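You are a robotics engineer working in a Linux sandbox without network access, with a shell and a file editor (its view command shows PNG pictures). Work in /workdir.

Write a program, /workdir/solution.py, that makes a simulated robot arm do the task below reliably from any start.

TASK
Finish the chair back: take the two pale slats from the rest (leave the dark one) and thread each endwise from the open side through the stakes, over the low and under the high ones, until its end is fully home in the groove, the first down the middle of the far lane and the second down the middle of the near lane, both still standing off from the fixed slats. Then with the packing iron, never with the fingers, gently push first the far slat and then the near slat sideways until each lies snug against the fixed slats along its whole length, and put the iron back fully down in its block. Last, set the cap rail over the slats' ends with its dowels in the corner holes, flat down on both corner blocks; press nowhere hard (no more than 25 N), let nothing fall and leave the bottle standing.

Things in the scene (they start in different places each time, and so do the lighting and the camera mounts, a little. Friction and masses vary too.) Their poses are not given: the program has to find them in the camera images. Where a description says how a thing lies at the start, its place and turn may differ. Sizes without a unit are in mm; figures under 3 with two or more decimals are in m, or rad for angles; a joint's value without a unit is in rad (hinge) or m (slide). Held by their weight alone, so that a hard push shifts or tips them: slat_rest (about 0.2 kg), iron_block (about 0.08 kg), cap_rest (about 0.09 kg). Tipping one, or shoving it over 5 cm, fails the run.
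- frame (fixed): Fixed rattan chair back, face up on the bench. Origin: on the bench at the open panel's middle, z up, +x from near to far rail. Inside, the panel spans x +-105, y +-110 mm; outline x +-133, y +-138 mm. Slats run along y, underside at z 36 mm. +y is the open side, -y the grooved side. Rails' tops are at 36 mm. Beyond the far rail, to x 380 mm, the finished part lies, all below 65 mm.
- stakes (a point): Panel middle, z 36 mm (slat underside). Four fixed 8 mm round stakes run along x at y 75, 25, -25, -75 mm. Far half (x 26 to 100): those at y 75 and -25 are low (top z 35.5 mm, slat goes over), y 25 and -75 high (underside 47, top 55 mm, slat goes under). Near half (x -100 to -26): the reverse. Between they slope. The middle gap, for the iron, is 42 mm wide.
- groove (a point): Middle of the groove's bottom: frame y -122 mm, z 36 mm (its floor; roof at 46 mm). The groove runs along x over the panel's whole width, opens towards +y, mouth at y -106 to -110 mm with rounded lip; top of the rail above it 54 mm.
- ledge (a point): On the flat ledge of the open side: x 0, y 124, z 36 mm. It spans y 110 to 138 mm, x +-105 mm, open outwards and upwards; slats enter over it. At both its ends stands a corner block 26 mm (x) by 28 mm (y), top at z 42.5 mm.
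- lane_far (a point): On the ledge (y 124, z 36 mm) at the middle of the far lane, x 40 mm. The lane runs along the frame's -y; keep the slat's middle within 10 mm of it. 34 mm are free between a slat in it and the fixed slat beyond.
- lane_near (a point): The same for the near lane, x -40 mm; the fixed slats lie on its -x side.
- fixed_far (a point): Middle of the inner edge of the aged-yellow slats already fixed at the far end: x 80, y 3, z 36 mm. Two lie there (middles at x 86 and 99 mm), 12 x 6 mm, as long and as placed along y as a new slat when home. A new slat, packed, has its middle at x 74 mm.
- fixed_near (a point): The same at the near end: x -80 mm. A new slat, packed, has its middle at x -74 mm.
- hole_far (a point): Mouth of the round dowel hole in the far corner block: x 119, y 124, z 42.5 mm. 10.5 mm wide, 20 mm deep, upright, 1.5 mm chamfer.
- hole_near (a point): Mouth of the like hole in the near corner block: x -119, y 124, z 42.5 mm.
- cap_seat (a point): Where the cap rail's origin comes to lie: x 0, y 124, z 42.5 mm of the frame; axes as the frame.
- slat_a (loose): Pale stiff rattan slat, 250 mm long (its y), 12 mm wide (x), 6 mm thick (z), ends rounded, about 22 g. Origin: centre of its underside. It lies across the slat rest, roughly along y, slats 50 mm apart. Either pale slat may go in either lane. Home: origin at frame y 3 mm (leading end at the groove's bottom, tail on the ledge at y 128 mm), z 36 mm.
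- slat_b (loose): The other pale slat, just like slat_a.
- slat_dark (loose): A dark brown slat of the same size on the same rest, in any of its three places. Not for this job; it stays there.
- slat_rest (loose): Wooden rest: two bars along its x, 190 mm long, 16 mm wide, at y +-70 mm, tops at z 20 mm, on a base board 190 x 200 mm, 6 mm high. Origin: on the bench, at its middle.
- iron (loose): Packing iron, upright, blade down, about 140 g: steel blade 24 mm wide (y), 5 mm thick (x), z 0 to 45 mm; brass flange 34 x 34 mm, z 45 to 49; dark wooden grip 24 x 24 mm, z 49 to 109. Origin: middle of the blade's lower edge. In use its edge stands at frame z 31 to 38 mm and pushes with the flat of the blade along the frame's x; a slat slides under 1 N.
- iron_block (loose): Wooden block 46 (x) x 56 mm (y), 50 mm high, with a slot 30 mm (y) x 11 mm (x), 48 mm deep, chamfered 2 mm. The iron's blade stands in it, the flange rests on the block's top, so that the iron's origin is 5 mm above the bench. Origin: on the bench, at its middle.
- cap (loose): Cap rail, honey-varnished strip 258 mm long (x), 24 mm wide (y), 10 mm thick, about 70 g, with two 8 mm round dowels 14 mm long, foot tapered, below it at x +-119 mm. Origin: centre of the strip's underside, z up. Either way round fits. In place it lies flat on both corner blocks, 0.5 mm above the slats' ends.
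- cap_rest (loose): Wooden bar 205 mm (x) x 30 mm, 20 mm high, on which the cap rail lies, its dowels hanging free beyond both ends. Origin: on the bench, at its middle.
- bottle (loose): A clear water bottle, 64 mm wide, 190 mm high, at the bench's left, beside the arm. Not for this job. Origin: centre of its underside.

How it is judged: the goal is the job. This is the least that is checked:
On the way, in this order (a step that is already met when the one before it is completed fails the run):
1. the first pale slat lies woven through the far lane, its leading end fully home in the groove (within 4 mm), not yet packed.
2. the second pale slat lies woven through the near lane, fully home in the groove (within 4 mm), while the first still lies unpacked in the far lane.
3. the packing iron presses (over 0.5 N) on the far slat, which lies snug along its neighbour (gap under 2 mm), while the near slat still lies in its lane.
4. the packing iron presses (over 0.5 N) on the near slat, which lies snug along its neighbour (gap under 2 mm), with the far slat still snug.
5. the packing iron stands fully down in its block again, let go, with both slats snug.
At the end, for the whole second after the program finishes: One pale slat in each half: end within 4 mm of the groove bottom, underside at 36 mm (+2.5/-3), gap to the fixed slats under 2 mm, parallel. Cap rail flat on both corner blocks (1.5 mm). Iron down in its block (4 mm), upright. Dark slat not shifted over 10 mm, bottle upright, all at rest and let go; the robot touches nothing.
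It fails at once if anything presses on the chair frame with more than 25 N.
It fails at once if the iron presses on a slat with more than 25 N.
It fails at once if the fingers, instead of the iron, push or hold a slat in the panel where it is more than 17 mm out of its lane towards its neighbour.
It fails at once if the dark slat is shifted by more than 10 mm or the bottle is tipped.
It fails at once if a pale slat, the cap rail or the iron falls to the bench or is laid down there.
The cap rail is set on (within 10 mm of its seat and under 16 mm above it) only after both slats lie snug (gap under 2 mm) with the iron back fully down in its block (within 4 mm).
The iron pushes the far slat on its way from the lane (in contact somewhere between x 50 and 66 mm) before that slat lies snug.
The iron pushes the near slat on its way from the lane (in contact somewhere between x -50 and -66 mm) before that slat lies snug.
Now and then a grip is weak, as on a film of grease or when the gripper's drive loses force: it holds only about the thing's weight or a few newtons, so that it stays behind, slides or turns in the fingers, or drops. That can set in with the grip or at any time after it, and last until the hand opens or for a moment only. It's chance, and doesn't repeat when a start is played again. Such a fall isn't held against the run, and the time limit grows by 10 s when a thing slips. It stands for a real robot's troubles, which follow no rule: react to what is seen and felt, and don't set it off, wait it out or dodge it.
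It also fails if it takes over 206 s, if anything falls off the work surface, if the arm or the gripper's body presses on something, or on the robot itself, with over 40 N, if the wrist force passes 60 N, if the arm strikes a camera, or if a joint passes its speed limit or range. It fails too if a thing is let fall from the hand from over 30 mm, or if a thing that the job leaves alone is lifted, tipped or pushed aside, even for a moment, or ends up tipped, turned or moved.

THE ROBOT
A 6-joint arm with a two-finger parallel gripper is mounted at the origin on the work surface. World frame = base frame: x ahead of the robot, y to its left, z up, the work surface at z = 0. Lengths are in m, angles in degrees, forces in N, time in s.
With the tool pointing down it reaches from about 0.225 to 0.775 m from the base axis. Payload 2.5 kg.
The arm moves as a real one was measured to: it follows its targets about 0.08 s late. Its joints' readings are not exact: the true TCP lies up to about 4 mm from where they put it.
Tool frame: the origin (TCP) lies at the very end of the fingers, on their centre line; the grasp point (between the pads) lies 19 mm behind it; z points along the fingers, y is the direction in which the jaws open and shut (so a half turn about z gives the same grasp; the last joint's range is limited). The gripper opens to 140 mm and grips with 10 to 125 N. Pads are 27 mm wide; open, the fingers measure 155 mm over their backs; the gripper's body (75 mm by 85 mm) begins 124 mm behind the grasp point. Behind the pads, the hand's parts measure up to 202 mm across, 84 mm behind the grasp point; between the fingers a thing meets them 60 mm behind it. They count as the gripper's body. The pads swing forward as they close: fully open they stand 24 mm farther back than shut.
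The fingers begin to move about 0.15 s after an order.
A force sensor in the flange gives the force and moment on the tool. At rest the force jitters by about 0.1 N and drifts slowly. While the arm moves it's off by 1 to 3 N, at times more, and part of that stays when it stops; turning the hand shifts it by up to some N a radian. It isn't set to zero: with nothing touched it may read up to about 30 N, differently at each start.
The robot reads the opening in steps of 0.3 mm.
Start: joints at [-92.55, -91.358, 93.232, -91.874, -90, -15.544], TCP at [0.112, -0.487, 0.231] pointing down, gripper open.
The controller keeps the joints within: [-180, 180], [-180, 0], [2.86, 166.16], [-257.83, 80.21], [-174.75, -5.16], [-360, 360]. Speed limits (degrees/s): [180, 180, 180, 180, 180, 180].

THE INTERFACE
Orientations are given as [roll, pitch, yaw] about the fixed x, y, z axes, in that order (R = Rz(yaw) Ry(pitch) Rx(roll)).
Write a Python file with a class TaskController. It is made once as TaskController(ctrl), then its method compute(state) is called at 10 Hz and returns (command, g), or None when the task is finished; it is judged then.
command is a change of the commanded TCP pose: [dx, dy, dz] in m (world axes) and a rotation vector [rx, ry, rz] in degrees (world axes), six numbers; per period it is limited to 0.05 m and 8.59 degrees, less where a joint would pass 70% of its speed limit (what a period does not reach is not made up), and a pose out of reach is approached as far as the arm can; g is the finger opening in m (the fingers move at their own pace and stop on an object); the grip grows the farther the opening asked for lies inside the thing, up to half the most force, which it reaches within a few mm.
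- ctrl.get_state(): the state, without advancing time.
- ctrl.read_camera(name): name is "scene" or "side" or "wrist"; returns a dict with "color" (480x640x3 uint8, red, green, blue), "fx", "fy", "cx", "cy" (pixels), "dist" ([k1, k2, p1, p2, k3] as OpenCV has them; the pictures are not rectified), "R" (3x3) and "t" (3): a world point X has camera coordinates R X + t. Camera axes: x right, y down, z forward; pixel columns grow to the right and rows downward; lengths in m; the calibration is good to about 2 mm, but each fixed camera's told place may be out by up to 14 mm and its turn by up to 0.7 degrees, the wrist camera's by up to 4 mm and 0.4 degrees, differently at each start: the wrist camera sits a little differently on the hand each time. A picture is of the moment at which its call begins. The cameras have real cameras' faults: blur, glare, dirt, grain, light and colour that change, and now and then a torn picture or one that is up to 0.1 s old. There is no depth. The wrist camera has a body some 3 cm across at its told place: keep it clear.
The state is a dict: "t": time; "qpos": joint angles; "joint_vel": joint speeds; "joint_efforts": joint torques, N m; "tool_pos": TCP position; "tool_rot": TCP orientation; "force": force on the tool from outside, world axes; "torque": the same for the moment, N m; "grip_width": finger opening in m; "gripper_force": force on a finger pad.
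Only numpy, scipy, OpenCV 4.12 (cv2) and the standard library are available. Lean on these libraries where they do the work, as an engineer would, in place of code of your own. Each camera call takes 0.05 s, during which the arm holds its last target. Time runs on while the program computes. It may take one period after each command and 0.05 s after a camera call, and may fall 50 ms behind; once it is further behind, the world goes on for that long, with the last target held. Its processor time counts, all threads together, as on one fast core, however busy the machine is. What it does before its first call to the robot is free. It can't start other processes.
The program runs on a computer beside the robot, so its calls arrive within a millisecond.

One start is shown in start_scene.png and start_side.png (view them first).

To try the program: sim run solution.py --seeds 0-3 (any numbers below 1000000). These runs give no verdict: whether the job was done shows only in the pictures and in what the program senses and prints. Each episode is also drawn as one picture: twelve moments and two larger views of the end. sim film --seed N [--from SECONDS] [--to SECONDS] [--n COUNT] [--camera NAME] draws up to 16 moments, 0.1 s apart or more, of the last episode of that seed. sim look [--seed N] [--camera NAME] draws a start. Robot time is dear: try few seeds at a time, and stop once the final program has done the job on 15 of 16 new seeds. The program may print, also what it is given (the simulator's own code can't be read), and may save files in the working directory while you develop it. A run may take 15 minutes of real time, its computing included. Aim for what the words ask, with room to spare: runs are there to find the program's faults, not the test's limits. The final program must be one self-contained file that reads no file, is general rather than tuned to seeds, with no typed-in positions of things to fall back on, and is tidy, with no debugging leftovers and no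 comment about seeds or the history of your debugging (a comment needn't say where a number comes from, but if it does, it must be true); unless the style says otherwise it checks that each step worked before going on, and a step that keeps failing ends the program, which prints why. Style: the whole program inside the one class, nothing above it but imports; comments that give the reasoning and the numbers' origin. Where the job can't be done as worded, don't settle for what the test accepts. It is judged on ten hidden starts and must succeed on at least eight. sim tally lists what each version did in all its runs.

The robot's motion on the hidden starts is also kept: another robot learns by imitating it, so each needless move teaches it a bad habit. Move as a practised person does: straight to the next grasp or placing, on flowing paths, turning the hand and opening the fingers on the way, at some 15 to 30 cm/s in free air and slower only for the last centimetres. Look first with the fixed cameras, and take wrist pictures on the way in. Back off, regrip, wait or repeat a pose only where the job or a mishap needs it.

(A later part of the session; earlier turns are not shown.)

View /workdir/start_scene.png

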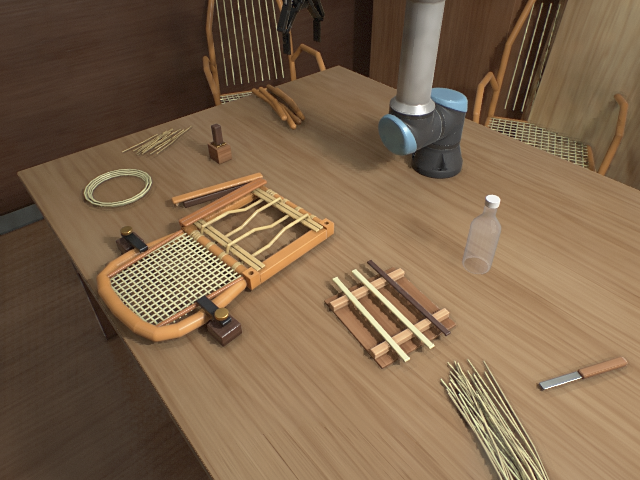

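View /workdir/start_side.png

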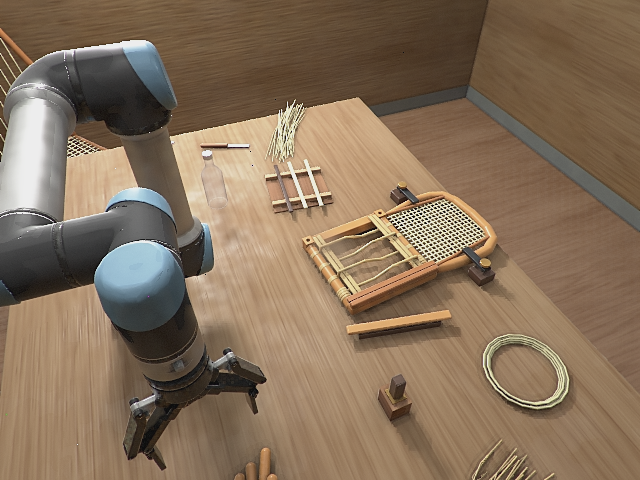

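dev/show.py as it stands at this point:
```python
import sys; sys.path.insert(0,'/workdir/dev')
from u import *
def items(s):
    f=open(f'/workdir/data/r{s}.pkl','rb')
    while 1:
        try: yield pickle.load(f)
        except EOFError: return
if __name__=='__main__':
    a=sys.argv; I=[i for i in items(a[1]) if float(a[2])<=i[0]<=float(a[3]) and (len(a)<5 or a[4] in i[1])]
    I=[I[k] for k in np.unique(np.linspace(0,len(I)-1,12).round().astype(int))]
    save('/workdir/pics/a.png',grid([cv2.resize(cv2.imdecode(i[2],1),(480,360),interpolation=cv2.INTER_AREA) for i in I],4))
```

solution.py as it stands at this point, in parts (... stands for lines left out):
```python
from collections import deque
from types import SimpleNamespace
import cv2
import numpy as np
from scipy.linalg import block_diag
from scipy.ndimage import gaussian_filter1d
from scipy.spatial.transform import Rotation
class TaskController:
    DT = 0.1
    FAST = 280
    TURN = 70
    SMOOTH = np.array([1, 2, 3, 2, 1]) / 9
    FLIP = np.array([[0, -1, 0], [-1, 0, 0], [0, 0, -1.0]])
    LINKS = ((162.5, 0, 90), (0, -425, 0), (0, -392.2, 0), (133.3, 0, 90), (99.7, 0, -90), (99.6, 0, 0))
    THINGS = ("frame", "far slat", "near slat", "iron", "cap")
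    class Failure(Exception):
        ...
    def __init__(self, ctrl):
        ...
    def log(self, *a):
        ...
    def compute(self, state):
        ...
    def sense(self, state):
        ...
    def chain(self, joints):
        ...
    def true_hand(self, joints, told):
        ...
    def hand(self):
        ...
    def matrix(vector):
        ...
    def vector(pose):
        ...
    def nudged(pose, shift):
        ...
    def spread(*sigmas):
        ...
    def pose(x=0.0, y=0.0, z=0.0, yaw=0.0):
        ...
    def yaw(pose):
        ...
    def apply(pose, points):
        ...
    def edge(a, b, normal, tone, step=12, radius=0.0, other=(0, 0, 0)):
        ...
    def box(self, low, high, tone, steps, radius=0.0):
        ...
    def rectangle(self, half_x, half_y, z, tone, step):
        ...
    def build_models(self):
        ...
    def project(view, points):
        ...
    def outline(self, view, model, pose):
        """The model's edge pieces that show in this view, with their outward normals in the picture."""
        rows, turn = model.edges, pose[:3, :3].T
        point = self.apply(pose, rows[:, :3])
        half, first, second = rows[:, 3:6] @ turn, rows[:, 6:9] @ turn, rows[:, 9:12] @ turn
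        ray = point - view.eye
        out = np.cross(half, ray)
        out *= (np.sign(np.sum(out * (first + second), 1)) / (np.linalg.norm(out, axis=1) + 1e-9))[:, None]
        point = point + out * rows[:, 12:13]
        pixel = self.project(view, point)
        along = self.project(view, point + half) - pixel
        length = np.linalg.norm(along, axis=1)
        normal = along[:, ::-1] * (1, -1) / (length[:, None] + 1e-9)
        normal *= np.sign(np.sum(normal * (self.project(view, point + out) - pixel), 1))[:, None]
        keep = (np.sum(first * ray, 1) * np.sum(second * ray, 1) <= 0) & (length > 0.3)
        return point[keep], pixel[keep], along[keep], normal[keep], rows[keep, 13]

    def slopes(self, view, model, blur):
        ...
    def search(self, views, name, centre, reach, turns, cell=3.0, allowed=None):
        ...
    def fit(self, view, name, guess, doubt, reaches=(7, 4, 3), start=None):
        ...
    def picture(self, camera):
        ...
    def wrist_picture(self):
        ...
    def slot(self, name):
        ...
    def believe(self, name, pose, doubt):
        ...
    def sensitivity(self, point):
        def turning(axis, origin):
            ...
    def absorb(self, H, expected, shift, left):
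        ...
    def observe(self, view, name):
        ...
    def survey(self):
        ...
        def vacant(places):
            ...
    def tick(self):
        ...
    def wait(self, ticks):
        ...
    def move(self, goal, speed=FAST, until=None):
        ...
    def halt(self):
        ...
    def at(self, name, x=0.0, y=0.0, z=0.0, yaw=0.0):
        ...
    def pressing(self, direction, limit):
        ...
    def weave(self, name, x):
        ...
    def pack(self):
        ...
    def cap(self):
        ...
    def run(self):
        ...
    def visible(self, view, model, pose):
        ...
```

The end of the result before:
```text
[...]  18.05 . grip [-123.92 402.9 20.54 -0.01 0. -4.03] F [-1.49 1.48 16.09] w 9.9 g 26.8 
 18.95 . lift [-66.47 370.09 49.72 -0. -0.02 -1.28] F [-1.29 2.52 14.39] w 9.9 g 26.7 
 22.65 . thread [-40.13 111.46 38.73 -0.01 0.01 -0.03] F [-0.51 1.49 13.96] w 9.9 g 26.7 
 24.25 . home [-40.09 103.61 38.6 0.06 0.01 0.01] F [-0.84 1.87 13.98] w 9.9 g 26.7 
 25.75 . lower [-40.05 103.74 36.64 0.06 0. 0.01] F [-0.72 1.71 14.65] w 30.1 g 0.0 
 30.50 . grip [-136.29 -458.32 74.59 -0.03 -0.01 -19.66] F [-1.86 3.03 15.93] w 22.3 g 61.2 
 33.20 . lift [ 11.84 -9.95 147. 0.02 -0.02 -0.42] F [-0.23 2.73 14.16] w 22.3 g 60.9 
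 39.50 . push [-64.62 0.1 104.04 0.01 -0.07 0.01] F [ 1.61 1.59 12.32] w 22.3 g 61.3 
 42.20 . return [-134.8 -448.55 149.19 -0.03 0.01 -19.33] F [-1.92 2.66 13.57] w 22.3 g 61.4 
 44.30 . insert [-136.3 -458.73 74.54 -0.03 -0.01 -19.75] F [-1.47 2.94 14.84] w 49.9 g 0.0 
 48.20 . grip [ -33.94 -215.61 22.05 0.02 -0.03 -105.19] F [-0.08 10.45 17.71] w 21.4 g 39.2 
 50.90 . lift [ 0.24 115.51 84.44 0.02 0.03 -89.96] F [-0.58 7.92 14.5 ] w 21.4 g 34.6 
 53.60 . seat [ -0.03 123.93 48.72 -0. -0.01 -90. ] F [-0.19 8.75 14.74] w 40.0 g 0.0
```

```bash
cd /workdir/dev; cat > tr.sh <<'E'
echo "== $1"; grep '  \. ' /workdir/data/r$1.txt | awk "\$1>=$2&&\$1<=$3" | sed -E 's/lag.*//; s/ +/ /g'
E
bash tr.sh 6 6.1 8.2; bash tr.sh 6 10.6 11.3; bash tr.sh 6 29.5 31.9; bash tr.sh 6 40.6 42;  bash tr.sh 7 45.6 47.2; bash tr.sh 8 48.1 51|cut -c1-130; bash tr.sh 8 52.7 53.4; ls ../pics | tail -3
```

View /workdir/pics/film_36_6.png

View /workdir/pics/film_36_7.png

```text
== 6
 6.10 . grip [ 30.26 441.19 20.62 -0.01 0.01 1.01] F [-9.16 22.52 2.81] M [ 0.73 0.35 -0.45] w 30.1 g 0.0 
 6.20 . grip [ 30.29 441.18 20.31 -0.01 0.01 1.01] F [-9.06 22.55 2.86] M [ 0.72 0.36 -0.44] w 20.2 g 0.0 
 6.30 . grip [ 30.35 441.18 20.41 -0.01 -0. 1.01] F [-9.68 22.33 4.19] M [ 0.58 0.52 -0.47] w 9.9 g 27.7 
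 6.40 . grip [ 30.34 441.18 20.42 -0.01 -0. 1.01] F [-9.72 22.18 4.16] M [ 0.61 0.51 -0.47] w 9.9 g 27.8 
 6.50 . grip [ 30.36 441.2 20.4 -0.01 -0. 1.01] F [-9.42 22.38 3.66] M [ 0.69 0.43 -0.45] w 9.9 g 27.8 
 6.60 . lift [ 30.35 441.2 20.35 -0.01 -0. 1.01] F [-9.01 22.7 3.23] M [ 0.73 0.34 -0.44] w 11.5 g 6.9 
 6.70 . lift [ 30.28 441.17 20.65 -0.01 0.01 1.01] F [-8.97 22.53 2.35] M [ 0.73 0.34 -0.45] w 11.5 g 6.4 
 6.80 . lift [ 30.25 441.12 22.39 -0.02 0.02 1.01] F [-8.89 22.54 2.35] M [ 0.73 0.34 -0.44] w 11.5 g 6.4 
 6.90 . lift [ 30.26 441.04 26.77 -0.02 0.03 1.01] F [-9.21 21.86 1.95] M [ 0.7 0.33 -0.44] w 11.5 g 6.4 
 7.00 . lift [ 30.51 440.06 33.95 -0.01 0.02 1. ] F [-9.69 22.56 2.17] M [ 0.79 0.33 -0.43] w 9.9 g 27.1 
 7.10 . lift [ 31.22 435.27 41.69 -0. -0. 0.95] F [-9.58 23.33 2.61] M [ 0.83 0.34 -0.44] w 9.9 g 27.5 
 7.20 . lift [ 32.76 423.58 47.54 0.01 -0.03 0.83] F [-8.84 23.44 2.49] M [ 0.88 0.34 -0.46] w 9.9 g 27.5 
 7.30 . lift [ 35.05 404.37 50.05 -0. -0.03 0.59] F [-9.07 23.33 3.98] M [ 0.82 0.35 -0.43] w 9.9 g 27.5 
 7.40 . lift [ 37.45 382.25 49.9 -0.02 -0.03 0.33] F [-8.63 23.09 3.41] M [ 0.72 0.32 -0.44] w 9.9 g 27.5 
 7.50 . thread [ 39.23 362.43 48.01 -0.02 -0.03 0.11] F [-8.62 31. 1.15] M [ 5.8 0.26 -0.46] w 9.9 g 27.6 
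 7.65 . thread [ 40.16 347.16 45.28 -0.01 -0.05 0.03] F [-8.95 24.41 4.1 ] M [ 0.87 0.34 -0.44] w 9.9 g 27.6 
 7.75 . thread [ 40.31 337.29 42.53 -0.02 -0.04 0.01] F [-8.71 23.29 4.05] M [ 0.72 0.32 -0.43] w 9.9 g 27.6 
 7.85 . thread [ 40.24 328.44 40.32 -0.02 -0.03 0. ] F [-9.14 23.65 4.28] M [ 0.71 0.34 -0.44] w 9.9 g 27.6 
 8.00 . thread [ 40.23 319.71 39.21 -0.01 -0.03 0.01] F [-8.8 23.93 4.09] M [ 0.82 0.33 -0.43] w 9.9 g 27.6 
 8.10 . thread [ 40.19 312.2 38.9 -0.01 -0.03 0.01] F [-9.42 23.11 4.02] M [ 0.75 0.35 -0.42] w 9.9 g 27.6 
 8.20 . thread [ 40.22 304.31 38.89 -0.01 -0.03 0.01] F [-9.1 23.34 4.18] M [ 0.77 0.34 -0.45] w 9.9 g 27.6 
== 6
 10.65 . thread [ 39.86 138.54 38.54 -0.01 -0.02 0.01] F [-9.05 22.35 3.13] M [ 0.78 0.32 -0.43] w 9.9 g 27.5 
 10.80 . thread [ 39.85 130.13 38.58 -0.01 -0.02 0.01] F [-9.07 23.38 2.6 ] M [ 0.86 0.34 -0.43] w 9.9 g 27.5 
 10.90 . thread [ 39.86 122.92 38.6 -0.01 -0.02 0.01] F [-9.06 22.3 3.29] M [ 0.76 0.33 -0.4 ] w 9.9 g 27.5 
 11.00 . thread [ 39.88 116.24 38.64 -0.01 -0.02 -0. ] F [-8.9 22.59 3.23] M [ 0.75 0.32 -0.44] w 9.9 g 27.5 
 11.10 . thread [ 39.8 114.16 38.56 0.32 -0.01 0.07] F [-9.17 47.73 4.18] M [ 9.14 0.36 -0.5 ] w 9.9 g 27.6 
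 11.20 . home [ 39.71 113.55 38.53 0.53 -0.01 0.15] F [-8.57 58.75 4.48] M [11.9 0.35 -0.53] w 9.9 g 27.6 
 11.30 . home [ 39.71 112.13 38.54 0.49 -0.01 0.17] F [-9.56 53.31 4.6 ] M [11.15 0.45 -0.56] w 9.9 g 27.6 
== 6
 29.50 . grip [-101.08 -343.13 74.82 -0.04 0.01 8.48] F [-9.92 22.27 3.57] M [ 0.59 0.41 -0.55] w 22.3 g 61.1 
 29.60 . grip [-101.08 -343.13 74.82 -0.04 0.01 8.48] F [-9.64 22.16 3.63] M [ 0.61 0.4 -0.54] w 22.3 g 61.1 
 29.70 . lift [-101.08 -343.14 74.82 -0.04 0.01 8.48] F [-9.94 22.33 3.67] M [ 0.61 0.42 -0.54] w 22.3 g 61.1 
 29.80 . lift [-101.18 -342.94 75.12 0. 0.02 8.48] F [-9.61 22.47 0.81] M [ 0.72 0.36 -0.53] w 22.3 g 60.9 
 29.90 . lift [-101.24 -342.84 77.4 0.03 0.03 8.48] F [-9.96 23.02 0.42] M [ 0.71 0.35 -0.54] w 22.3 g 60.9 
 30.00 . lift [-101.27 -342.81 83.32 0.04 0.04 8.48] F [-9.38 22.64 0.22] M [ 0.7 0.34 -0.54] w 22.3 g 60.9 
 30.10 . lift [-101.2 -342.88 93.47 0.03 0.04 8.48] F [-9.6 22.73 -0.78] M [ 0.71 0.32 -0.54] w 22.3 g 60.9 
 30.20 . lift [-101.12 -342.98 106.42 0.02 0.03 8.48] F [-10.07 23.01 -0.16] M [ 0.68 0.33 -0.54] w 22.3 g 60.9 
 30.30 . lift [-101.05 -343.06 120.57 0.01 0.02 8.49] F [-9.99 22.09 0.94] M [ 0.68 0.34 -0.53] w 22.3 g 61.2 
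 30.40 . lift [-100.71 -342.22 134.3 -0.01 0.02 8.45] F [-10.05 22.18 1.16] M [ 0.66 0.36 -0.54] w 23.6 g 19.4 
 30.50 . lift [ -99.15 -337.69 146. -0.02 0.01 8.32] F [-9.88 21.05 1.07] M [ 0.58 0.36 -0.53] w 23.6 g 16.7 
 30.60 . lift [ -95.31 -326.52 154.07 -0.02 0.01 8.03] F [-10.21 21.23 1.18] M [ 0.54 0.39 -0.52] w 23.6 g 14.3 
 30.70 . lift [ -88.85 -307.46 157.84 0.01 0.01 7.56] F [-10.06 22.71 0.27] M [ 0.61 0.37 -0.51] w 21.7 g 62.0 
 30.80 . lift [ -80.63 -283.17 158.83 0.04 0.01 6.99] F [-9.7 22.05 0.35] M [ 0.66 0.33 -0.51] w 21.7 g 62.0 
 30.90 . lift [ -71.73 -256.67 158.57 0.07 0.02 6.35] F [-9.51 21.47 1.21] M [ 0.71 0.32 -0.5 ] w 21.7 g 62.0 
 31.00 . lift [ -62.79 -230.09 158.21 0.09 0.02 5.71] F [-8.93 22.04 0.12] M [ 0.72 0.32 -0.5 ] w 21.7 g 62.0 
 31.10 . lift [ -53.87 -203.6 157.84 0.09 0.02 5.06] F [-9.18 21.67 0.84] M [ 0.72 0.35 -0.49] w 21.7 g 62.0 
 31.20 . lift [ -44.98 -177.14 157.45 0.1 0.03 4.41] F [-8.89 21.93 0.71] M [ 0.71 0.31 -0.49] w 21.7 g 62.0 
 31.30 . lift [ -36.06 -150.75 157.11 0.1 0.03 3.75] F [-9.7 23.04 0.24] M [ 0.7 0.32 -0.48] w 21.7 g 62.0 
 31.40 . lift [ -27.22 -124.32 156.66 0.11 0.04 3.1 ] F [-9.4 22.21 0.47] M [ 0.7 0.32 -0.48] w 21.7 g 62.0 
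 31.50 . lift [-18.35 -97.92 156.27 0.11 0.05 2.45] F [-9.88 21.3 0.49] M [ 0.69 0.31 -0.45] w 21.7 g 62.0 
 31.60 . lift [ -9.47 -71.53 155.87 0.11 0.05 1.8 ] F [-10.1 21.67 0.05] M [ 0.71 0.32 -0.44] w 21.7 g 62.0 
 31.70 . lift [ -0.9 -46.05 155.09 0.1 0.05 1.18] F [-9.71 22.94 1.04] M [ 0.78 0.31 -0.43] w 21.7 g 62.0 
 31.80 . lift [ 6.42 -24.24 152.55 0.1 0.04 0.66] F [-9.95 22.65 1.61] M [ 0.83 0.29 -0.41] w 21.7 g 62.0 
 31.90 . lift [ 11.48 -9.04 146.97 0.08 0.03 0.3 ] F [-9.02 23.06 1.74] M [ 0.89 0.28 -0.41] w 21.7 g 62.0 
== 6
 40.60 . insert [-101.31 -343.16 137.42 -0.04 0.03 8.45] F [-9.22 22.78 1.74] M [ 0.66 0.35 -0.55] w 21.7 g 62.1 
 40.70 . insert [-101.27 -343.13 130.28 -0.02 0.03 8.48] F [-9.61 22.23 1.18] M [ 0.7 0.33 -0.53] w 21.7 g 62.1 
 40.80 . insert [-100.48 -344.26 126.05 -0.32 -0.1 8.48] F [-17.31 30.86 59.3 ] M [ 2.98 3.64 -0.72] w 21.7 g 68.1 
 40.90 . insert [ -99.88 -345.48 126.07 -0.64 -0.23 8.48] F [-13.89 26.28 34.6 ] M [ 1.53 2.08 -0.64] w 21.7 g 65.7 
 41.00 . insert [-100.23 -344.69 127.04 -0.47 -0.17 8.48] F [-11.77 25.16 16.82] M [ 1.5 1.32 -0.56] w 21.7 g 63.8 
 41.10 . insert [-100.14 -344.89 127.12 -0.5 -0.17 8.48] F [-12.76 25.86 22.91] M [ 1.65 1.65 -0.59] w 21.7 g 64.5 
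 41.20 . insert [-100.03 -345.14 126.89 -0.55 -0.19 8.48] F [-13.19 26.45 29.07] M [ 1.71 1.94 -0.62] w 21.7 g 65.1 
 41.30 . insert [ -99.91 -345.46 126.61 -0.63 -0.22 8.48] F [-14.35 26.78 35.78] M [ 1.71 2.29 -0.62] w 21.7 g 65.7 
 41.40 . insert [ -99.77 -345.83 126.3 -0.71 -0.25 8.48] F [-15.01 26.69 42.55] M [ 1.58 2.61 -0.63] w 21.7 g 66.4 
 41.50 . insert [ -99.62 -346.25 126. -0.8 -0.27 8.48] F [-15.97 26.61 48.77] M [ 1.32 2.9 -0.67] w 21.7 g 67.0 
 41.60 . insert [ -99.48 -346.7 125.69 -0.89 -0.3 8.47] F [-16.41 26.31 54.57] M [ 0.94 3.1 -0.69] w 21.7 g 67.6 
 41.70 . insert [ -99.18 -347.06 125.28 -0.97 -0.35 8.47] F [-14.9 26.47 58.88] M [ 0.67 2.42 -0.66] w 21.7 g 68.0 
 41.80 . insert [ -99.2 -346.86 123.89 -0.92 -0.34 8.47] F [-12.02 22.23 36.3 ] M [-0.4 1.24 -0.62] w 21.7 g 67.3 
 41.90 . insert [ -99.89 -345.67 120.33 -0.62 -0.22 8.47] F [-9.16 19.3 15.94] M [-0.96 0.27 -0.53] w 21.7 g 67.2 
 42.00 . insert [-100.07 -345.39 118.46 -0.53 -0.18 8.47] F [-9.47 19.29 13.99] M [-1.17 0.15 -0.51] w 21.7 g 67.2 
== 7
 45.63 . grip [ 40.97 -204.55 22.34 -0.01 -0.02 -83.39] F [ 4.92 -19.45 1.75] M [-0.46 -0.1 0.21] w 40.0 g 0.0 
 45.73 . grip [ 40.99 -204.57 21.96 -0. -0.02 -83.39] F [ 4.71 -19.12 1.65] M [-0.45 -0.09 0.22] w 30.1 g 0.0 
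 45.83 . grip [ 41.14 -204.66 22.22 0.02 -0.05 -83.39] F [ 4.47 -18.73 4.67] M [-0.31 0.02 0.21] w 21.4 g 39.2 
 45.93 . grip [ 41.14 -204.65 22.22 0.02 -0.05 -83.39] F [ 4.59 -18.71 4.45] M [-0.32 0.01 0.22] w 21.4 g 39.2 
 46.03 . grip [ 41.09 -204.63 22.13 0.01 -0.04 -83.39] F [ 4.77 -19.25 1.27] M [-0.45 -0.08 0.21] w 22.9 g 15.3 
 46.13 . lift [ 41.03 -204.6 21.99 0. -0.03 -83.39] F [ 4.58 -19.34 2.11] M [-0.44 -0.11 0.22] w 23.9 g 2.6 
 46.23 . lift [ 40.95 -204.57 22.57 -0.01 -0.02 -83.39] F [ 4.72 -19.68 1.37] M [-0.52 -0.08 0.23] w 23.9 g 2.4 
 46.33 . lift [ 40.87 -204.53 25.73 -0.02 -0.01 -83.39] F [ 4.59 -19.34 0.63] M [-0.52 -0.09 0.21] w 23.9 g 2.2 
 46.43 . lift [ 40.82 -204.49 33.64 -0.04 0.01 -83.39] F [ 4.66 -19.53 1.42] M [-0.46 -0.09 0.23] w 20.8 g 0.0 
 46.53 . lift [ 40.91 -204.55 47.19 -0.03 0.01 -83.39] F [ 5.23 -18.76 0.37] M [-0.47 -0.09 0.21] w 20.2 g 0.0 
 46.63 . lift [ 41.03 -204.66 64.5 -0.02 -0.01 -83.38] F [ 5.17 -19.11 0.36] M [-0.45 -0.12 0.23] w 20.2 g 0.0 
 46.73 . lift [ 41.12 -204.76 83.41 -0. -0.03 -83.38] F [ 4.27 -19.75 1.55] M [-0.46 -0.11 0.23] w 20.2 g 0.0 
 46.83 . lift [ 40.92 -205.07 102.35 0.01 -0.06 -83.37] F [ 4.58 -18.92 1.56] M [-0.46 -0.11 0.23] w 20.2 g 0.0 
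 46.98 . lift [ 40.43 -203.93 121.59 -0.01 -0.04 -83.43] F [ 4.34 -19.93 -0.43] M [-0.49 -0.09 0.22] w 20.2 g 0.0 
 47.08 . lift [ 39.06 -199.08 136.04 0.01 -0.06 -83.67] F [ 5.08 -19.97 1.87] M [-0.54 -0.13 0.23] w 20.2 g 0.0 
 47.18 . lift [ 35.67 -186.77 146.69 -0. -0.1 -84.25] F [ 4.66 -21.13 2.73] M [-0.6 -0.14 0.25] w 20.2 g 0.0 
== 8
 48.10 . grip [ -33.94 -215.61 22.05 0.02 -0.03 -105.19] F [-0.07 10.49 17.84] M [0.04 0. 0.11] w 21.4 g 39.2 
 48.20 . grip [ -33.94 -215.61 22.05 0.02 -0.03 -105.19] F [-0.08 10.45 17.71] M [0.04 0.02 0.11] w 21.4 g 39.2 
 48.30 . lift [ -33.94 -215.6 22.04 0.02 -0.03 -105.19] F [ 0.11 10.61 17.81] M [0.04 0.01 0.09] w 21.4 g 39.2 
 48.40 . lift [ -34.11 -215.5 22.45 -0.02 -0.02 -105.19] F [ 0.53 9.9 13.87] M [-0.21 -0.17 0.11] w 21.4 g 39.0 
 48.50 . lift [ -34.22 -215.43 25.55 -0.04 -0.01 -105.19] F [ 0.81 9.81 13.53] M [-0.19 -0.16 0.11] w 21.4 g 39.0 
 48.60 . lift [ -34.27 -215.39 33.45 -0.07 0. -105.19] F [ 0.67 9.49 12.74] M [-0.18 -0.16 0.1 ] w 21.4 g 39.0 
 48.70 . lift [ -34.16 -215.47 47.01 -0.06 -0. -105.19] F [ 1.16 9.11 13.2 ] M [-0.19 -0.16 0.11] w 21.4 g 39.0 
 48.80 . lift [ -34.02 -215.58 64.32 -0.04 -0.01 -105.19] F [ 0.85 9.51 13.57] M [-0.21 -0.18 0.11] w 21.4 g 39.0 
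 48.90 . lift [ -33.9 -215.67 83.24 -0.02 -0.02 -105.19] F [ 0.07 9.7 13.58] M [-0.22 -0.17 0.11] w 21.4 g 39.0 
 49.00 . lift [ -33.9 -215.62 102.13 -0.05 -0.05 -105.19] F [ 0.92 9.05 13.13] M [-0.2 -0.17 0.11] w 21.4 g 39.0 
 49.15 . lift [ -33.86 -214.61 121.41 -0.07 -0.04 -105.1 ] F [-0.08 9.37 11.42] M [-0.18 -0.07 0.11] w 22.3 g 19.5 
 49.25 . lift [ -32.72 -210.27 135.91 -0.04 -0.05 -104.66] F [ 0.11 9.16 13.83] M [-0.29 -0.16 0.11] w 21.4 g 34.6 
 49.35 . lift [ -30.23 -199.36 146.64 -0.03 -0.14 -103.59] F [ 0.58 9.03 14.43] M [-0.33 -0.14 0.11] w 21.4 g 34.6 
 49.50 . lift [ -26.04 -179.65 151.79 -0.05 -0.12 -101.67] F [ 0.52 7.2 13.77] M [-0.45 -0.13 0.12] w 21.4 g 34.6 
 49.60 . lift [ -20.99 -157.05 152.52 -0.04 -0.09 -99.48] F [ 0.11 8.33 13.28] M [-0.25 -0.19 0.11] w 21.4 g 34.6 
 49.70 . lift [ -15.7 -131.28 151.89 -0.08 -0.19 -96.94] F [ 0.14 8.22 12.71] M [-0.17 -0.2 0.12] w 21.4 g 34.6 
 49.85 . lift [ -9.91 -103.78 150.87 -0.07 -0.18 -94.34] F [-0.39 6.81 13.55] M [-0.45 -0.16 0.12] w 21.4 g 34.6 
 49.95 . lift [ -5.47 -79.28 148.71 -0.04 -0.13 -92.42] F [-0.58 8.18 13.76] M [-0.17 -0.23 0.12] w 21.4 g 34.6 
 50.05 . lift [ -2.19 -52.97 144.45 -0.02 -0.06 -90.96] F [ 0.32 8.04 14.16] M [-0.18 -0.25 0.12] w 21.4 g 34.6 
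 50.20 . lift [ -0.38 -25.05 137.3 0.01 -0.03 -90.18] F [-0.94 5.78 15.57] M [-0.45 -0.24 0.12] w 21.4 g 34.6 
 50.30 . lift [ 0.11 -0.17 129.08 0.01 0.01 -90.01] F [-0.47 8.88 14.53] M [-0.17 -0.22 0.11] w 21.4 g 34.6 
 50.40 . lift [ 0.18 26.31 119.84 0.02 0.05 -89.98] F [-0.14 8.8 14.21] M [-0.15 -0.19 0.13] w 21.4 g 34.6 
 50.55 . lift [ 0.34 54.03 110.06 0.04 0.02 -89.99] F [-0.48 7.67 14.54] M [-0.45 -0.23 0.11] w 21.4 g 34.6 
 50.65 . lift [ 0.36 77.78 101.36 0.03 0.04 -90. ] F [-0.77 8.24 13.57] M [-0.13 -0.21 0.12] w 21.4 g 34.6 
 50.75 . lift [ 0.3 99.41 92.62 0.02 0.05 -89.97] F [-0.75 9.56 13.05] M [-0.05 -0.21 0.14] w 21.4 g 34.6 
 50.90 . lift [ 0.24 115.51 84.44 0.02 0.03 -89.96] F [-0.58 7.92 14.5 ] M [-0.21 -0.21 0.1 ] w 21.4 g 34.6 
 51.00 . seat [ 0.17 121.85 78.34 0.01 0.03 -89.97] F [-0.87 9.02 13.65] M [-0.06 -0.21 0.14] w 21.4 g 34.6 
== 8
 52.70 . seat [ -0.05 123.93 51.04 -0.01 -0.01 -90. ] F [-0.53 8.34 14.52] M [-0.33 -0.19 0.18] w 21.4 g 34.7 
 52.80 . seat [ -0.05 123.94 50.25 -0.01 -0.01 -90. ] F [-0.4 8.75 14.6 ] M [-0.31 -0.2 0.18] w 21.4 g 34.7 
 52.90 . seat [ -0.05 123.94 49.46 -0.01 -0.01 -90. ] F [-0.27 8.65 14.3 ] M [-0.33 -0.19 0.18] w 21.4 g 34.7 
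 53.00 . seat [ -0.03 123.93 48.72 -0. -0.01 -90. ] F [-2.77 8.8 20.77] M [-0.21 0.67 0.15] w 21.4 g 35.2 
 53.10 . seat [ -0.01 123.92 48.73 0.01 -0.02 -90. ] F [-2.94 8.72 19.81] M [-0.2 0.72 0.15] w 21.4 g 35.1 
 53.20 . seat [ -0.04 123.9 48.8 0. -0.01 -90. ] F [-0.97 8.72 15.73] M [-0.22 0.07 0.17] w 21.4 g 34.8 
 53.30 . seat [ -0.04 123.9 48.8 -0. -0.01 -90. ] F [-1.05 8.8 16.11] M [-0.22 0.06 0.17] w 21.4 g 34.8 
 53.40 . seat [ -0.04 123.9 48.79 -0. -0.01 -90. ] F [-1.03 8.56 16.12] M [-0.22 0.09 0.18] w 21.4 g 34.8 
look_2.png
look_3.png
look_4.png
```

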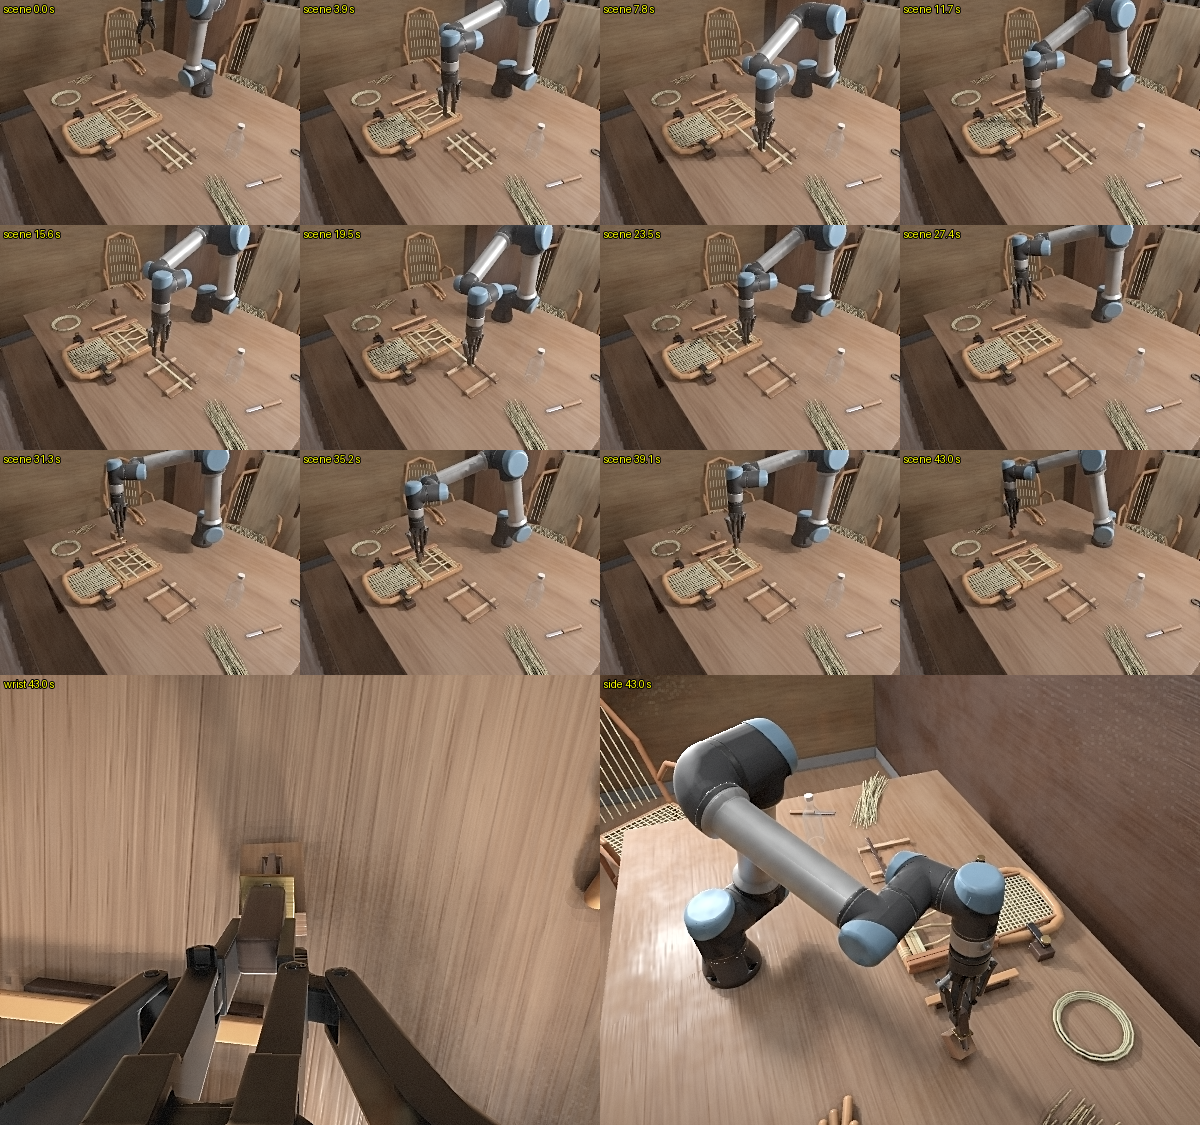

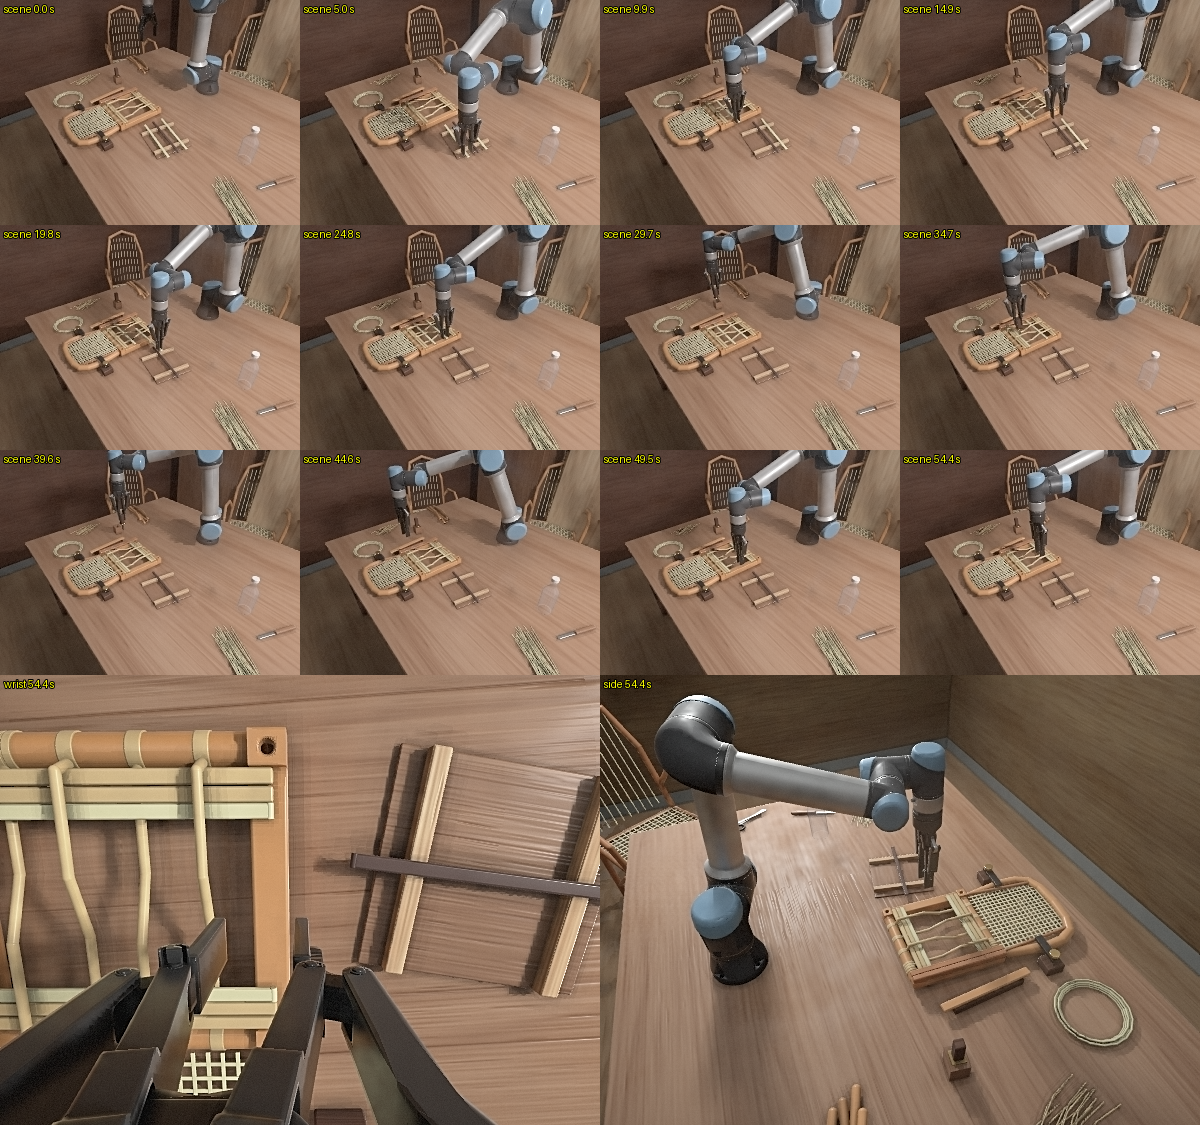

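```bash
cd /workdir/dev; python3 - <<'E'
from show import *
ims=[]
for s in range(1,9):
    I=[i for i in items(s) if i[1]=='iron'][-2:]
    for i in I:
        P=i[3][2]; h=P@np.r_[i[4][:3,3]+[0,0,70],1]; c=tuple(h[:2]/h[2])
        for im in (cv2.imdecode(i[3][0],1),cv2.imdecode(i[2],1)):
            ims.append(cv2.resize(cv2.getRectSubPix(im,(120,120),c),(240,240),interpolation=cv2.INTER_CUBIC))
save('../pics/a.png',grid(ims,8))
E
grep -h "obs iron" ../data/r[2-8].txt | cut -c1-140; bash tr.sh 5 0 60 | awk -F'F \\[' '{split($2,a," "); d=(a[1]-x)^2+(a[2]-y)^2+(a[3]-z)^2; if(d>36&&NR>1)print; x=a[1];y=a[2];z=a[3]+0}'
```

View /workdir/pics/a.png

```text
 28.61 obs iron BAD sup 0.50 n 20 sur 4.0 shift [ -7.79 -24.92  -0.36  -0.58   0.8  -12.5 ] pose [ 472.85 -303.2     4.64   12.55]
 28.96 obs iron ok  sup 0.57 n 23 sur 2.6 shift [ -8.49 -18.27   0.15   0.18  -0.05 -10.95] pose [ 472.15 -296.55    5.15   14.11]
 29.31 obs iron ok  sup 0.65 n 26 sur 2.7 shift [ 0.51 -2.88 -2.5  -1.9  -0.28 -0.18] pose [ 472.73 -298.62    2.56   13.84]
 27.74 obs iron BAD sup 0.55 n 22 sur 1.3 shift [-9.6  -7.59 -0.28 -0.76  0.77 -5.94] pose [ 465.81 -401.39    4.72   15.2 ]
 28.09 obs iron BAD sup 0.47 n 19 sur 10.5 shift [ 17.    21.43   1.    -2.68   1.25 -19.62] pose [ 492.42 -372.38    6.      1.52]
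 28.44 obs iron BAD sup 0.53 n 21 sur 4.8 shift [ -8.84  10.99   2.96   1.6   -0.51 -16.09] pose [ 466.57 -382.82    7.96    5.04]
 29.13 obs iron ok  sup 0.57 n 23 sur 2.6 shift [ 12.15  10.23  -0.46   1.03  -0.1  -12.5 ] pose [ 580.18 -410.19    4.54   22.48]
 29.48 obs iron BAD sup 0.50 n 20 sur 4.7 shift [-3.08  5.66 -0.93  2.23  1.25 -1.16] pose [ 577.23 -407.11    4.     21.43]
 29.83 obs iron ok  sup 0.60 n 24 sur 4.6 shift [-2.35  5.93 -1.88  1.53  0.48 -1.68] pose [ 577.96 -406.85    3.04   20.9 ]
 27.06 obs iron BAD sup 0.55 n 22 sur 2.5 shift [-3.1   6.82 -0.41  0.81 -0.1  16.87] pose [ 455.64 -423.53    4.59   -5.51]
 27.41 obs iron ok  sup 0.57 n 23 sur 2.1 shift [-1.19  9.47 -0.15  0.49 -1.01 13.19] pose [ 457.54 -420.88    4.85   -9.2 ]
 27.76 obs iron BAD sup 0.55 n 22 sur 5.4 shift [ 0.99  4.07 -3.32  2.14 -0.91 -0.15] pose [ 457.1  -418.67    1.63   -9.44]
 28.11 obs iron ok  sup 0.70 n 28 sur 4.0 shift [ 0.57  2.45 -4.1  -0.13 -0.47  0.13] pose [ 456.67 -420.29    0.86   -9.14]
 27.50 obs iron BAD sup 0.46 n 17 sur 9.9 shift [ 26.79  23.99  -0.19   0.48  -3.1  -13.79] pose [ 486.61 -390.7     4.81   -5.15]
 27.85 obs iron ok  sup 0.62 n 25 sur 6.6 shift [-5.99  1.4  -0.38  3.8   0.22 -2.68] pose [ 453.83 -413.29    4.62    6.01]
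 28.20 obs iron ok  sup 0.60 n 24 sur 1.5 shift [ 0.42  0.82 -0.76  0.58 -0.5   1.15] pose [ 454.87 -416.8     4.18    7.12]
 28.55 obs iron BAD sup 0.53 n 21 sur 3.0 shift [ 1.32  2.23 -2.09  1.67 -1.42  0.21] pose [ 455.82 -414.5     2.8     7.3 ]
 27.18 obs iron ok  sup 0.57 n 23 sur 2.6 shift [ 9.51 -8.58 -0.36  1.56 -1.23  3.71] pose [ 411.7  -491.31    4.64   -9.58]
 27.53 obs iron ok  sup 0.72 n 29 sur 0.9 shift [ 0.87  1.19 -0.59 -0.14 -0.01 -0.38] pose [ 411.43 -490.9     4.34   -9.91]
 27.88 obs iron ok  sup 0.68 n 27 sur 1.8 shift [ 0.31  0.69 -1.57  1.47 -0.45  0.05] pose [ 412.01 -489.11    3.27   -9.83]
 28.40 obs iron BAD sup 0.40 n 16 sur 3.7 shift [-0.15 25.3  -0.19  1.39  0.43 10.68] pose [ 485.79 -498.33    4.81  -15.96]
 28.75 obs iron ok  sup 0.70 n 28 sur 1.3 shift [-2.13  8.97 -0.38 -0.22 -0.24 10.64] pose [ 483.82 -514.66    4.62  -15.99]
 29.10 obs iron ok  sup 0.72 n 29 sur 2.6 shift [ 0.84  3.12 -2.83  0.85 -0.31  0.02] pose [ 484.12 -512.51    2.1   -16.06]
 29.45 obs iron ok  sup 0.72 n 29 sur 3.6 shift [ 0.13  0.55 -4.09  0.63 -0.25  0.5 ] pose [ 484.19 -512.04    0.66  -15.84]
 0.00 . [-407.45 -360.76 231.2 -0. 0. 15.38] F [ 4.88 -20.17 -3.95] M [-1.37 -0.2 -0.69] w 140.1 g 0.0 
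 13.06 . lower [ 40.03 105.94 35.61 0.02 -0.01 0.01] F [ 2.81 -19.58 3.74] M [-1.08 0.8 -0.76] w 9.9 g 32.4 
 41.46 . insert [ -64.5 -285.07 74.47 -0.02 -0.03 -7.24] F [ 5.27 -18.36 2.56] M [-0.68 0.06 -0.83] w 22.3 g 62.3 
 51.06 . seat [ -0.01 123.99 44.31 0.01 -0.01 -90. ] F [ 1.1 -21.21 11.47] M [-0.84 2.07 -0.24] w 21.4 g 39.9 
 51.16 . seat [ -0.02 124.01 44.38 0.03 -0.02 -89.99] F [ 3.59 -21.65 5.97] M [-0.96 1.38 -0.24] w 21.4 g 39.4 
 51.26 . seat [ -0.02 124.02 44.45 0.02 -0.01 -89.99] F [ 7.4 -21.99 -1.74] M [-1.13 0.02 -0.22] w 21.4 g 38.8
```

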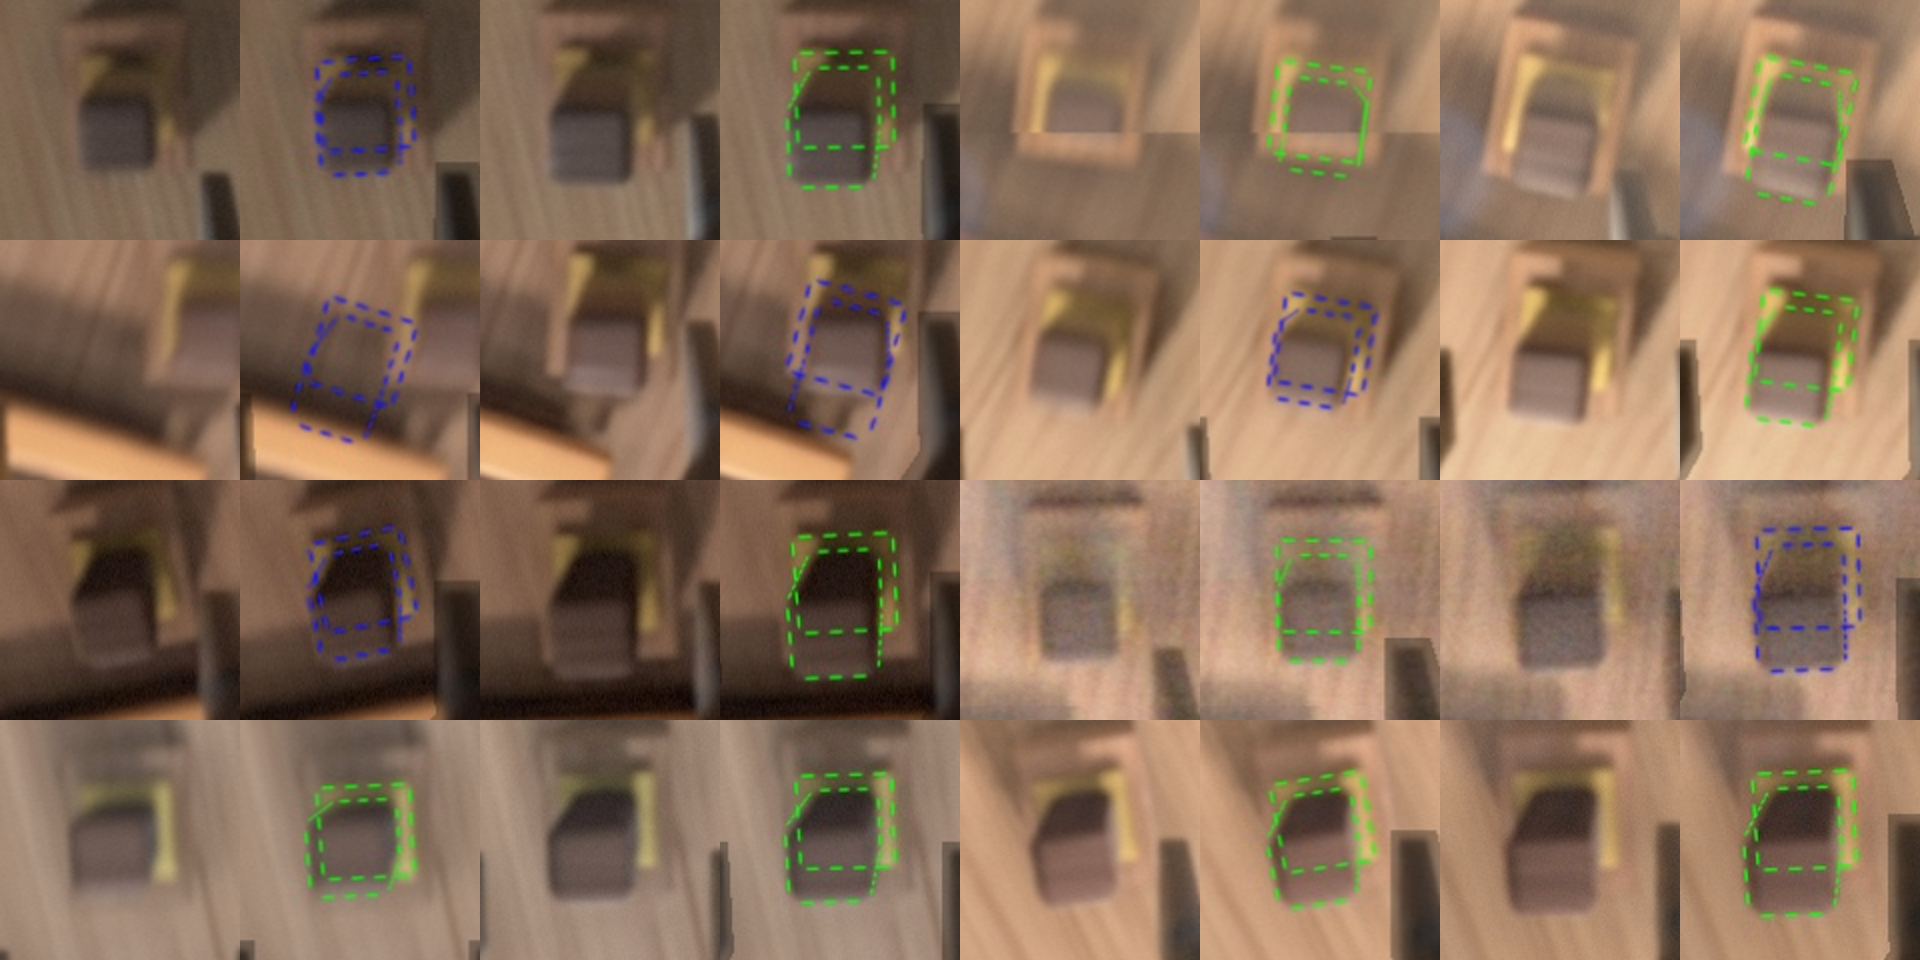

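```bash
cd /workdir/dev; mkdir -p ../data/old; cp ../data/r?.* ../data/old/; cat > t3.py <<'E'
from show import *
src=open('../solution.py').read()
src=src.replace("""        return point[keep], pixel""","""        if model.solid is not None:
            eye = self.apply(np.linalg.inv(pose), view.eye)
            cuts = (np.array(model.solid)[:, None] - eye) / (rows[:, :3] - eye + 1e-9)
            enter, leave = cuts.min(0).max(1), cuts.max(0).min(1)
            keep &= (enter > leave) | (enter > 1) | (rows[:, 12] > 0)
        return point[keep], pixel""")
exec(src); v=TaskController(None); np.set_printoptions(precision=1,suppress=True,linewidth=200)
def V(i): return SimpleNamespace(image=cv2.imdecode(i[3][0],1),free=cv2.imdecode(i[3][1],0),P=i[3][2],eye=i[3][3],focal=i[3][4])
if __name__=='__main__':
  A={s:list(items(s)) for s in range(1,9)}
  T=[]
  for s in A:
    for i in A[s]:
        g=cv2.resize(V(i).image[...,1].astype('f4'),(80,480),interpolation=cv2.INTER_AREA); d=np.abs(g[2:]-g[:-2])[8:-8].mean(1); r=d[3:-3]/(np.maximum(d[:-6],d[6:])); T.append(r.max())
  print(len(T),np.sort(T)[-40:])
  for col in ((.2,.8,0),(.3,1.2,-1),(0,1.5,-1),(0.6,1,-1.2),(.5,.9,-.6)):
   for rad in (2,4):
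    v.models['iron']=SimpleNamespace(edges=np.vstack([v.box((-12,-12,49),(12,12,109),-1,(5,5,10),rad),v.rectangle(17,17,49,1,8)]),colour=np.float32([col]),solid=((-12,-12,50),(12,12,109)))
    o=[];z=[]
    for s in A:
        I=[i for i in A[s] if i[1]=='iron'][-3:]; g=v.pose(*I[-1][4][:2,3],5,v.yaw(I[-1][4]))
        for i in I:
            w=V(i);p,sc=v.search([w],'iron',g,44,np.linspace(-28,28,9),2.); f=v.fit(w,'iron',p,v.spread(5,5,4,.1,.1,8),(5,3,3)); o.append([sc,f.support]); z.append(v.vector(np.linalg.inv(g)@f.pose)[[0,1,2,5]])
    z=np.array(z).reshape(8,3,4)
    print(col,rad,np.mean(o,0)*100,np.min(o,0)*100,'z',np.median(z[...,2]),'std',z.std(1).mean(0),z.std(1).max(0))
E
python3 t3.py
```

```text
337 [ 2.9  2.9  3.   3.   3.1  3.1  3.1  3.1  3.2  3.2  3.2  3.2  3.3  3.3  3.4  3.5  3.5  3.5  3.5  3.5  3.6  3.6  3.6  3.6  3.7  3.7  3.8  3.9  4.   4.   4.2  5.   5.5  5.7  7.7  8.   8.1 12.1 13.
 14.3]
(0.2, 0.8, 0) 2 [45.5 68.7] [31.  45.9] z -5.091262418173303 std [0.2 1.7 2.1 1.4] [0.4 3.3 3.8 2.4]
(0.2, 0.8, 0) 4 [47.7 70.5] [30.2 50. ] z -3.4277039497621598 std [0.5 2.4 2.1 2.8] [2.1 6.6 3.9 8.8]
(0.3, 1.2, -1) 2 [53.8 71.8] [34.  47.2] z -5.492715141812086 std [0.3 1.7 2.  1.2] [0.5 3.4 3.7 2.7]
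(0.3, 1.2, -1) 4 [56.3 75. ] [35.  45.7] z -3.374751375889082 std [0.2 1.5 1.9 0.9] [0.7 3.1 3.9 1.7]
(0, 1.5, -1) 2 [54.8 72.8] [34.8 53.1] z -5.9659509618264295 std [0.2 1.7 1.8 1.2] [0.4 3.5 3.5 2.8]
(0, 1.5, -1) 4 [57.5 75.5] [36.5 53.1] z -4.192274042875463 std [0.3 1.6 1.7 0.8] [0.7 3.2 4.  1.5]
(0.6, 1, -1.2) 2 [54.4 73. ] [33.8 50. ] z -5.523978753736245 std [0.3 1.7 1.9 1.1] [0.6 3.5 3.4 3. ]
(0.6, 1, -1.2) 4 [56.8 74.4] [34.9 45.7] z -3.0568731961717646 std [0.2 1.5 1.8 0.9] [0.5 3.1 3.5 1.7]
(0.5, 0.9, -0.6) 2 [49.7 70.3] [32.3 52.6] z -5.664912866305327 std [0.3 1.9 1.9 1.2] [0.5 3.4 3.6 2.7]
(0.5, 0.9, -0.6) 4 [51.8 73.7] [32.4 56.2] z -3.6988676775587366 std [0.2 1.7 2.1 0.9] [0.5 3.  3.9 1.7]
```

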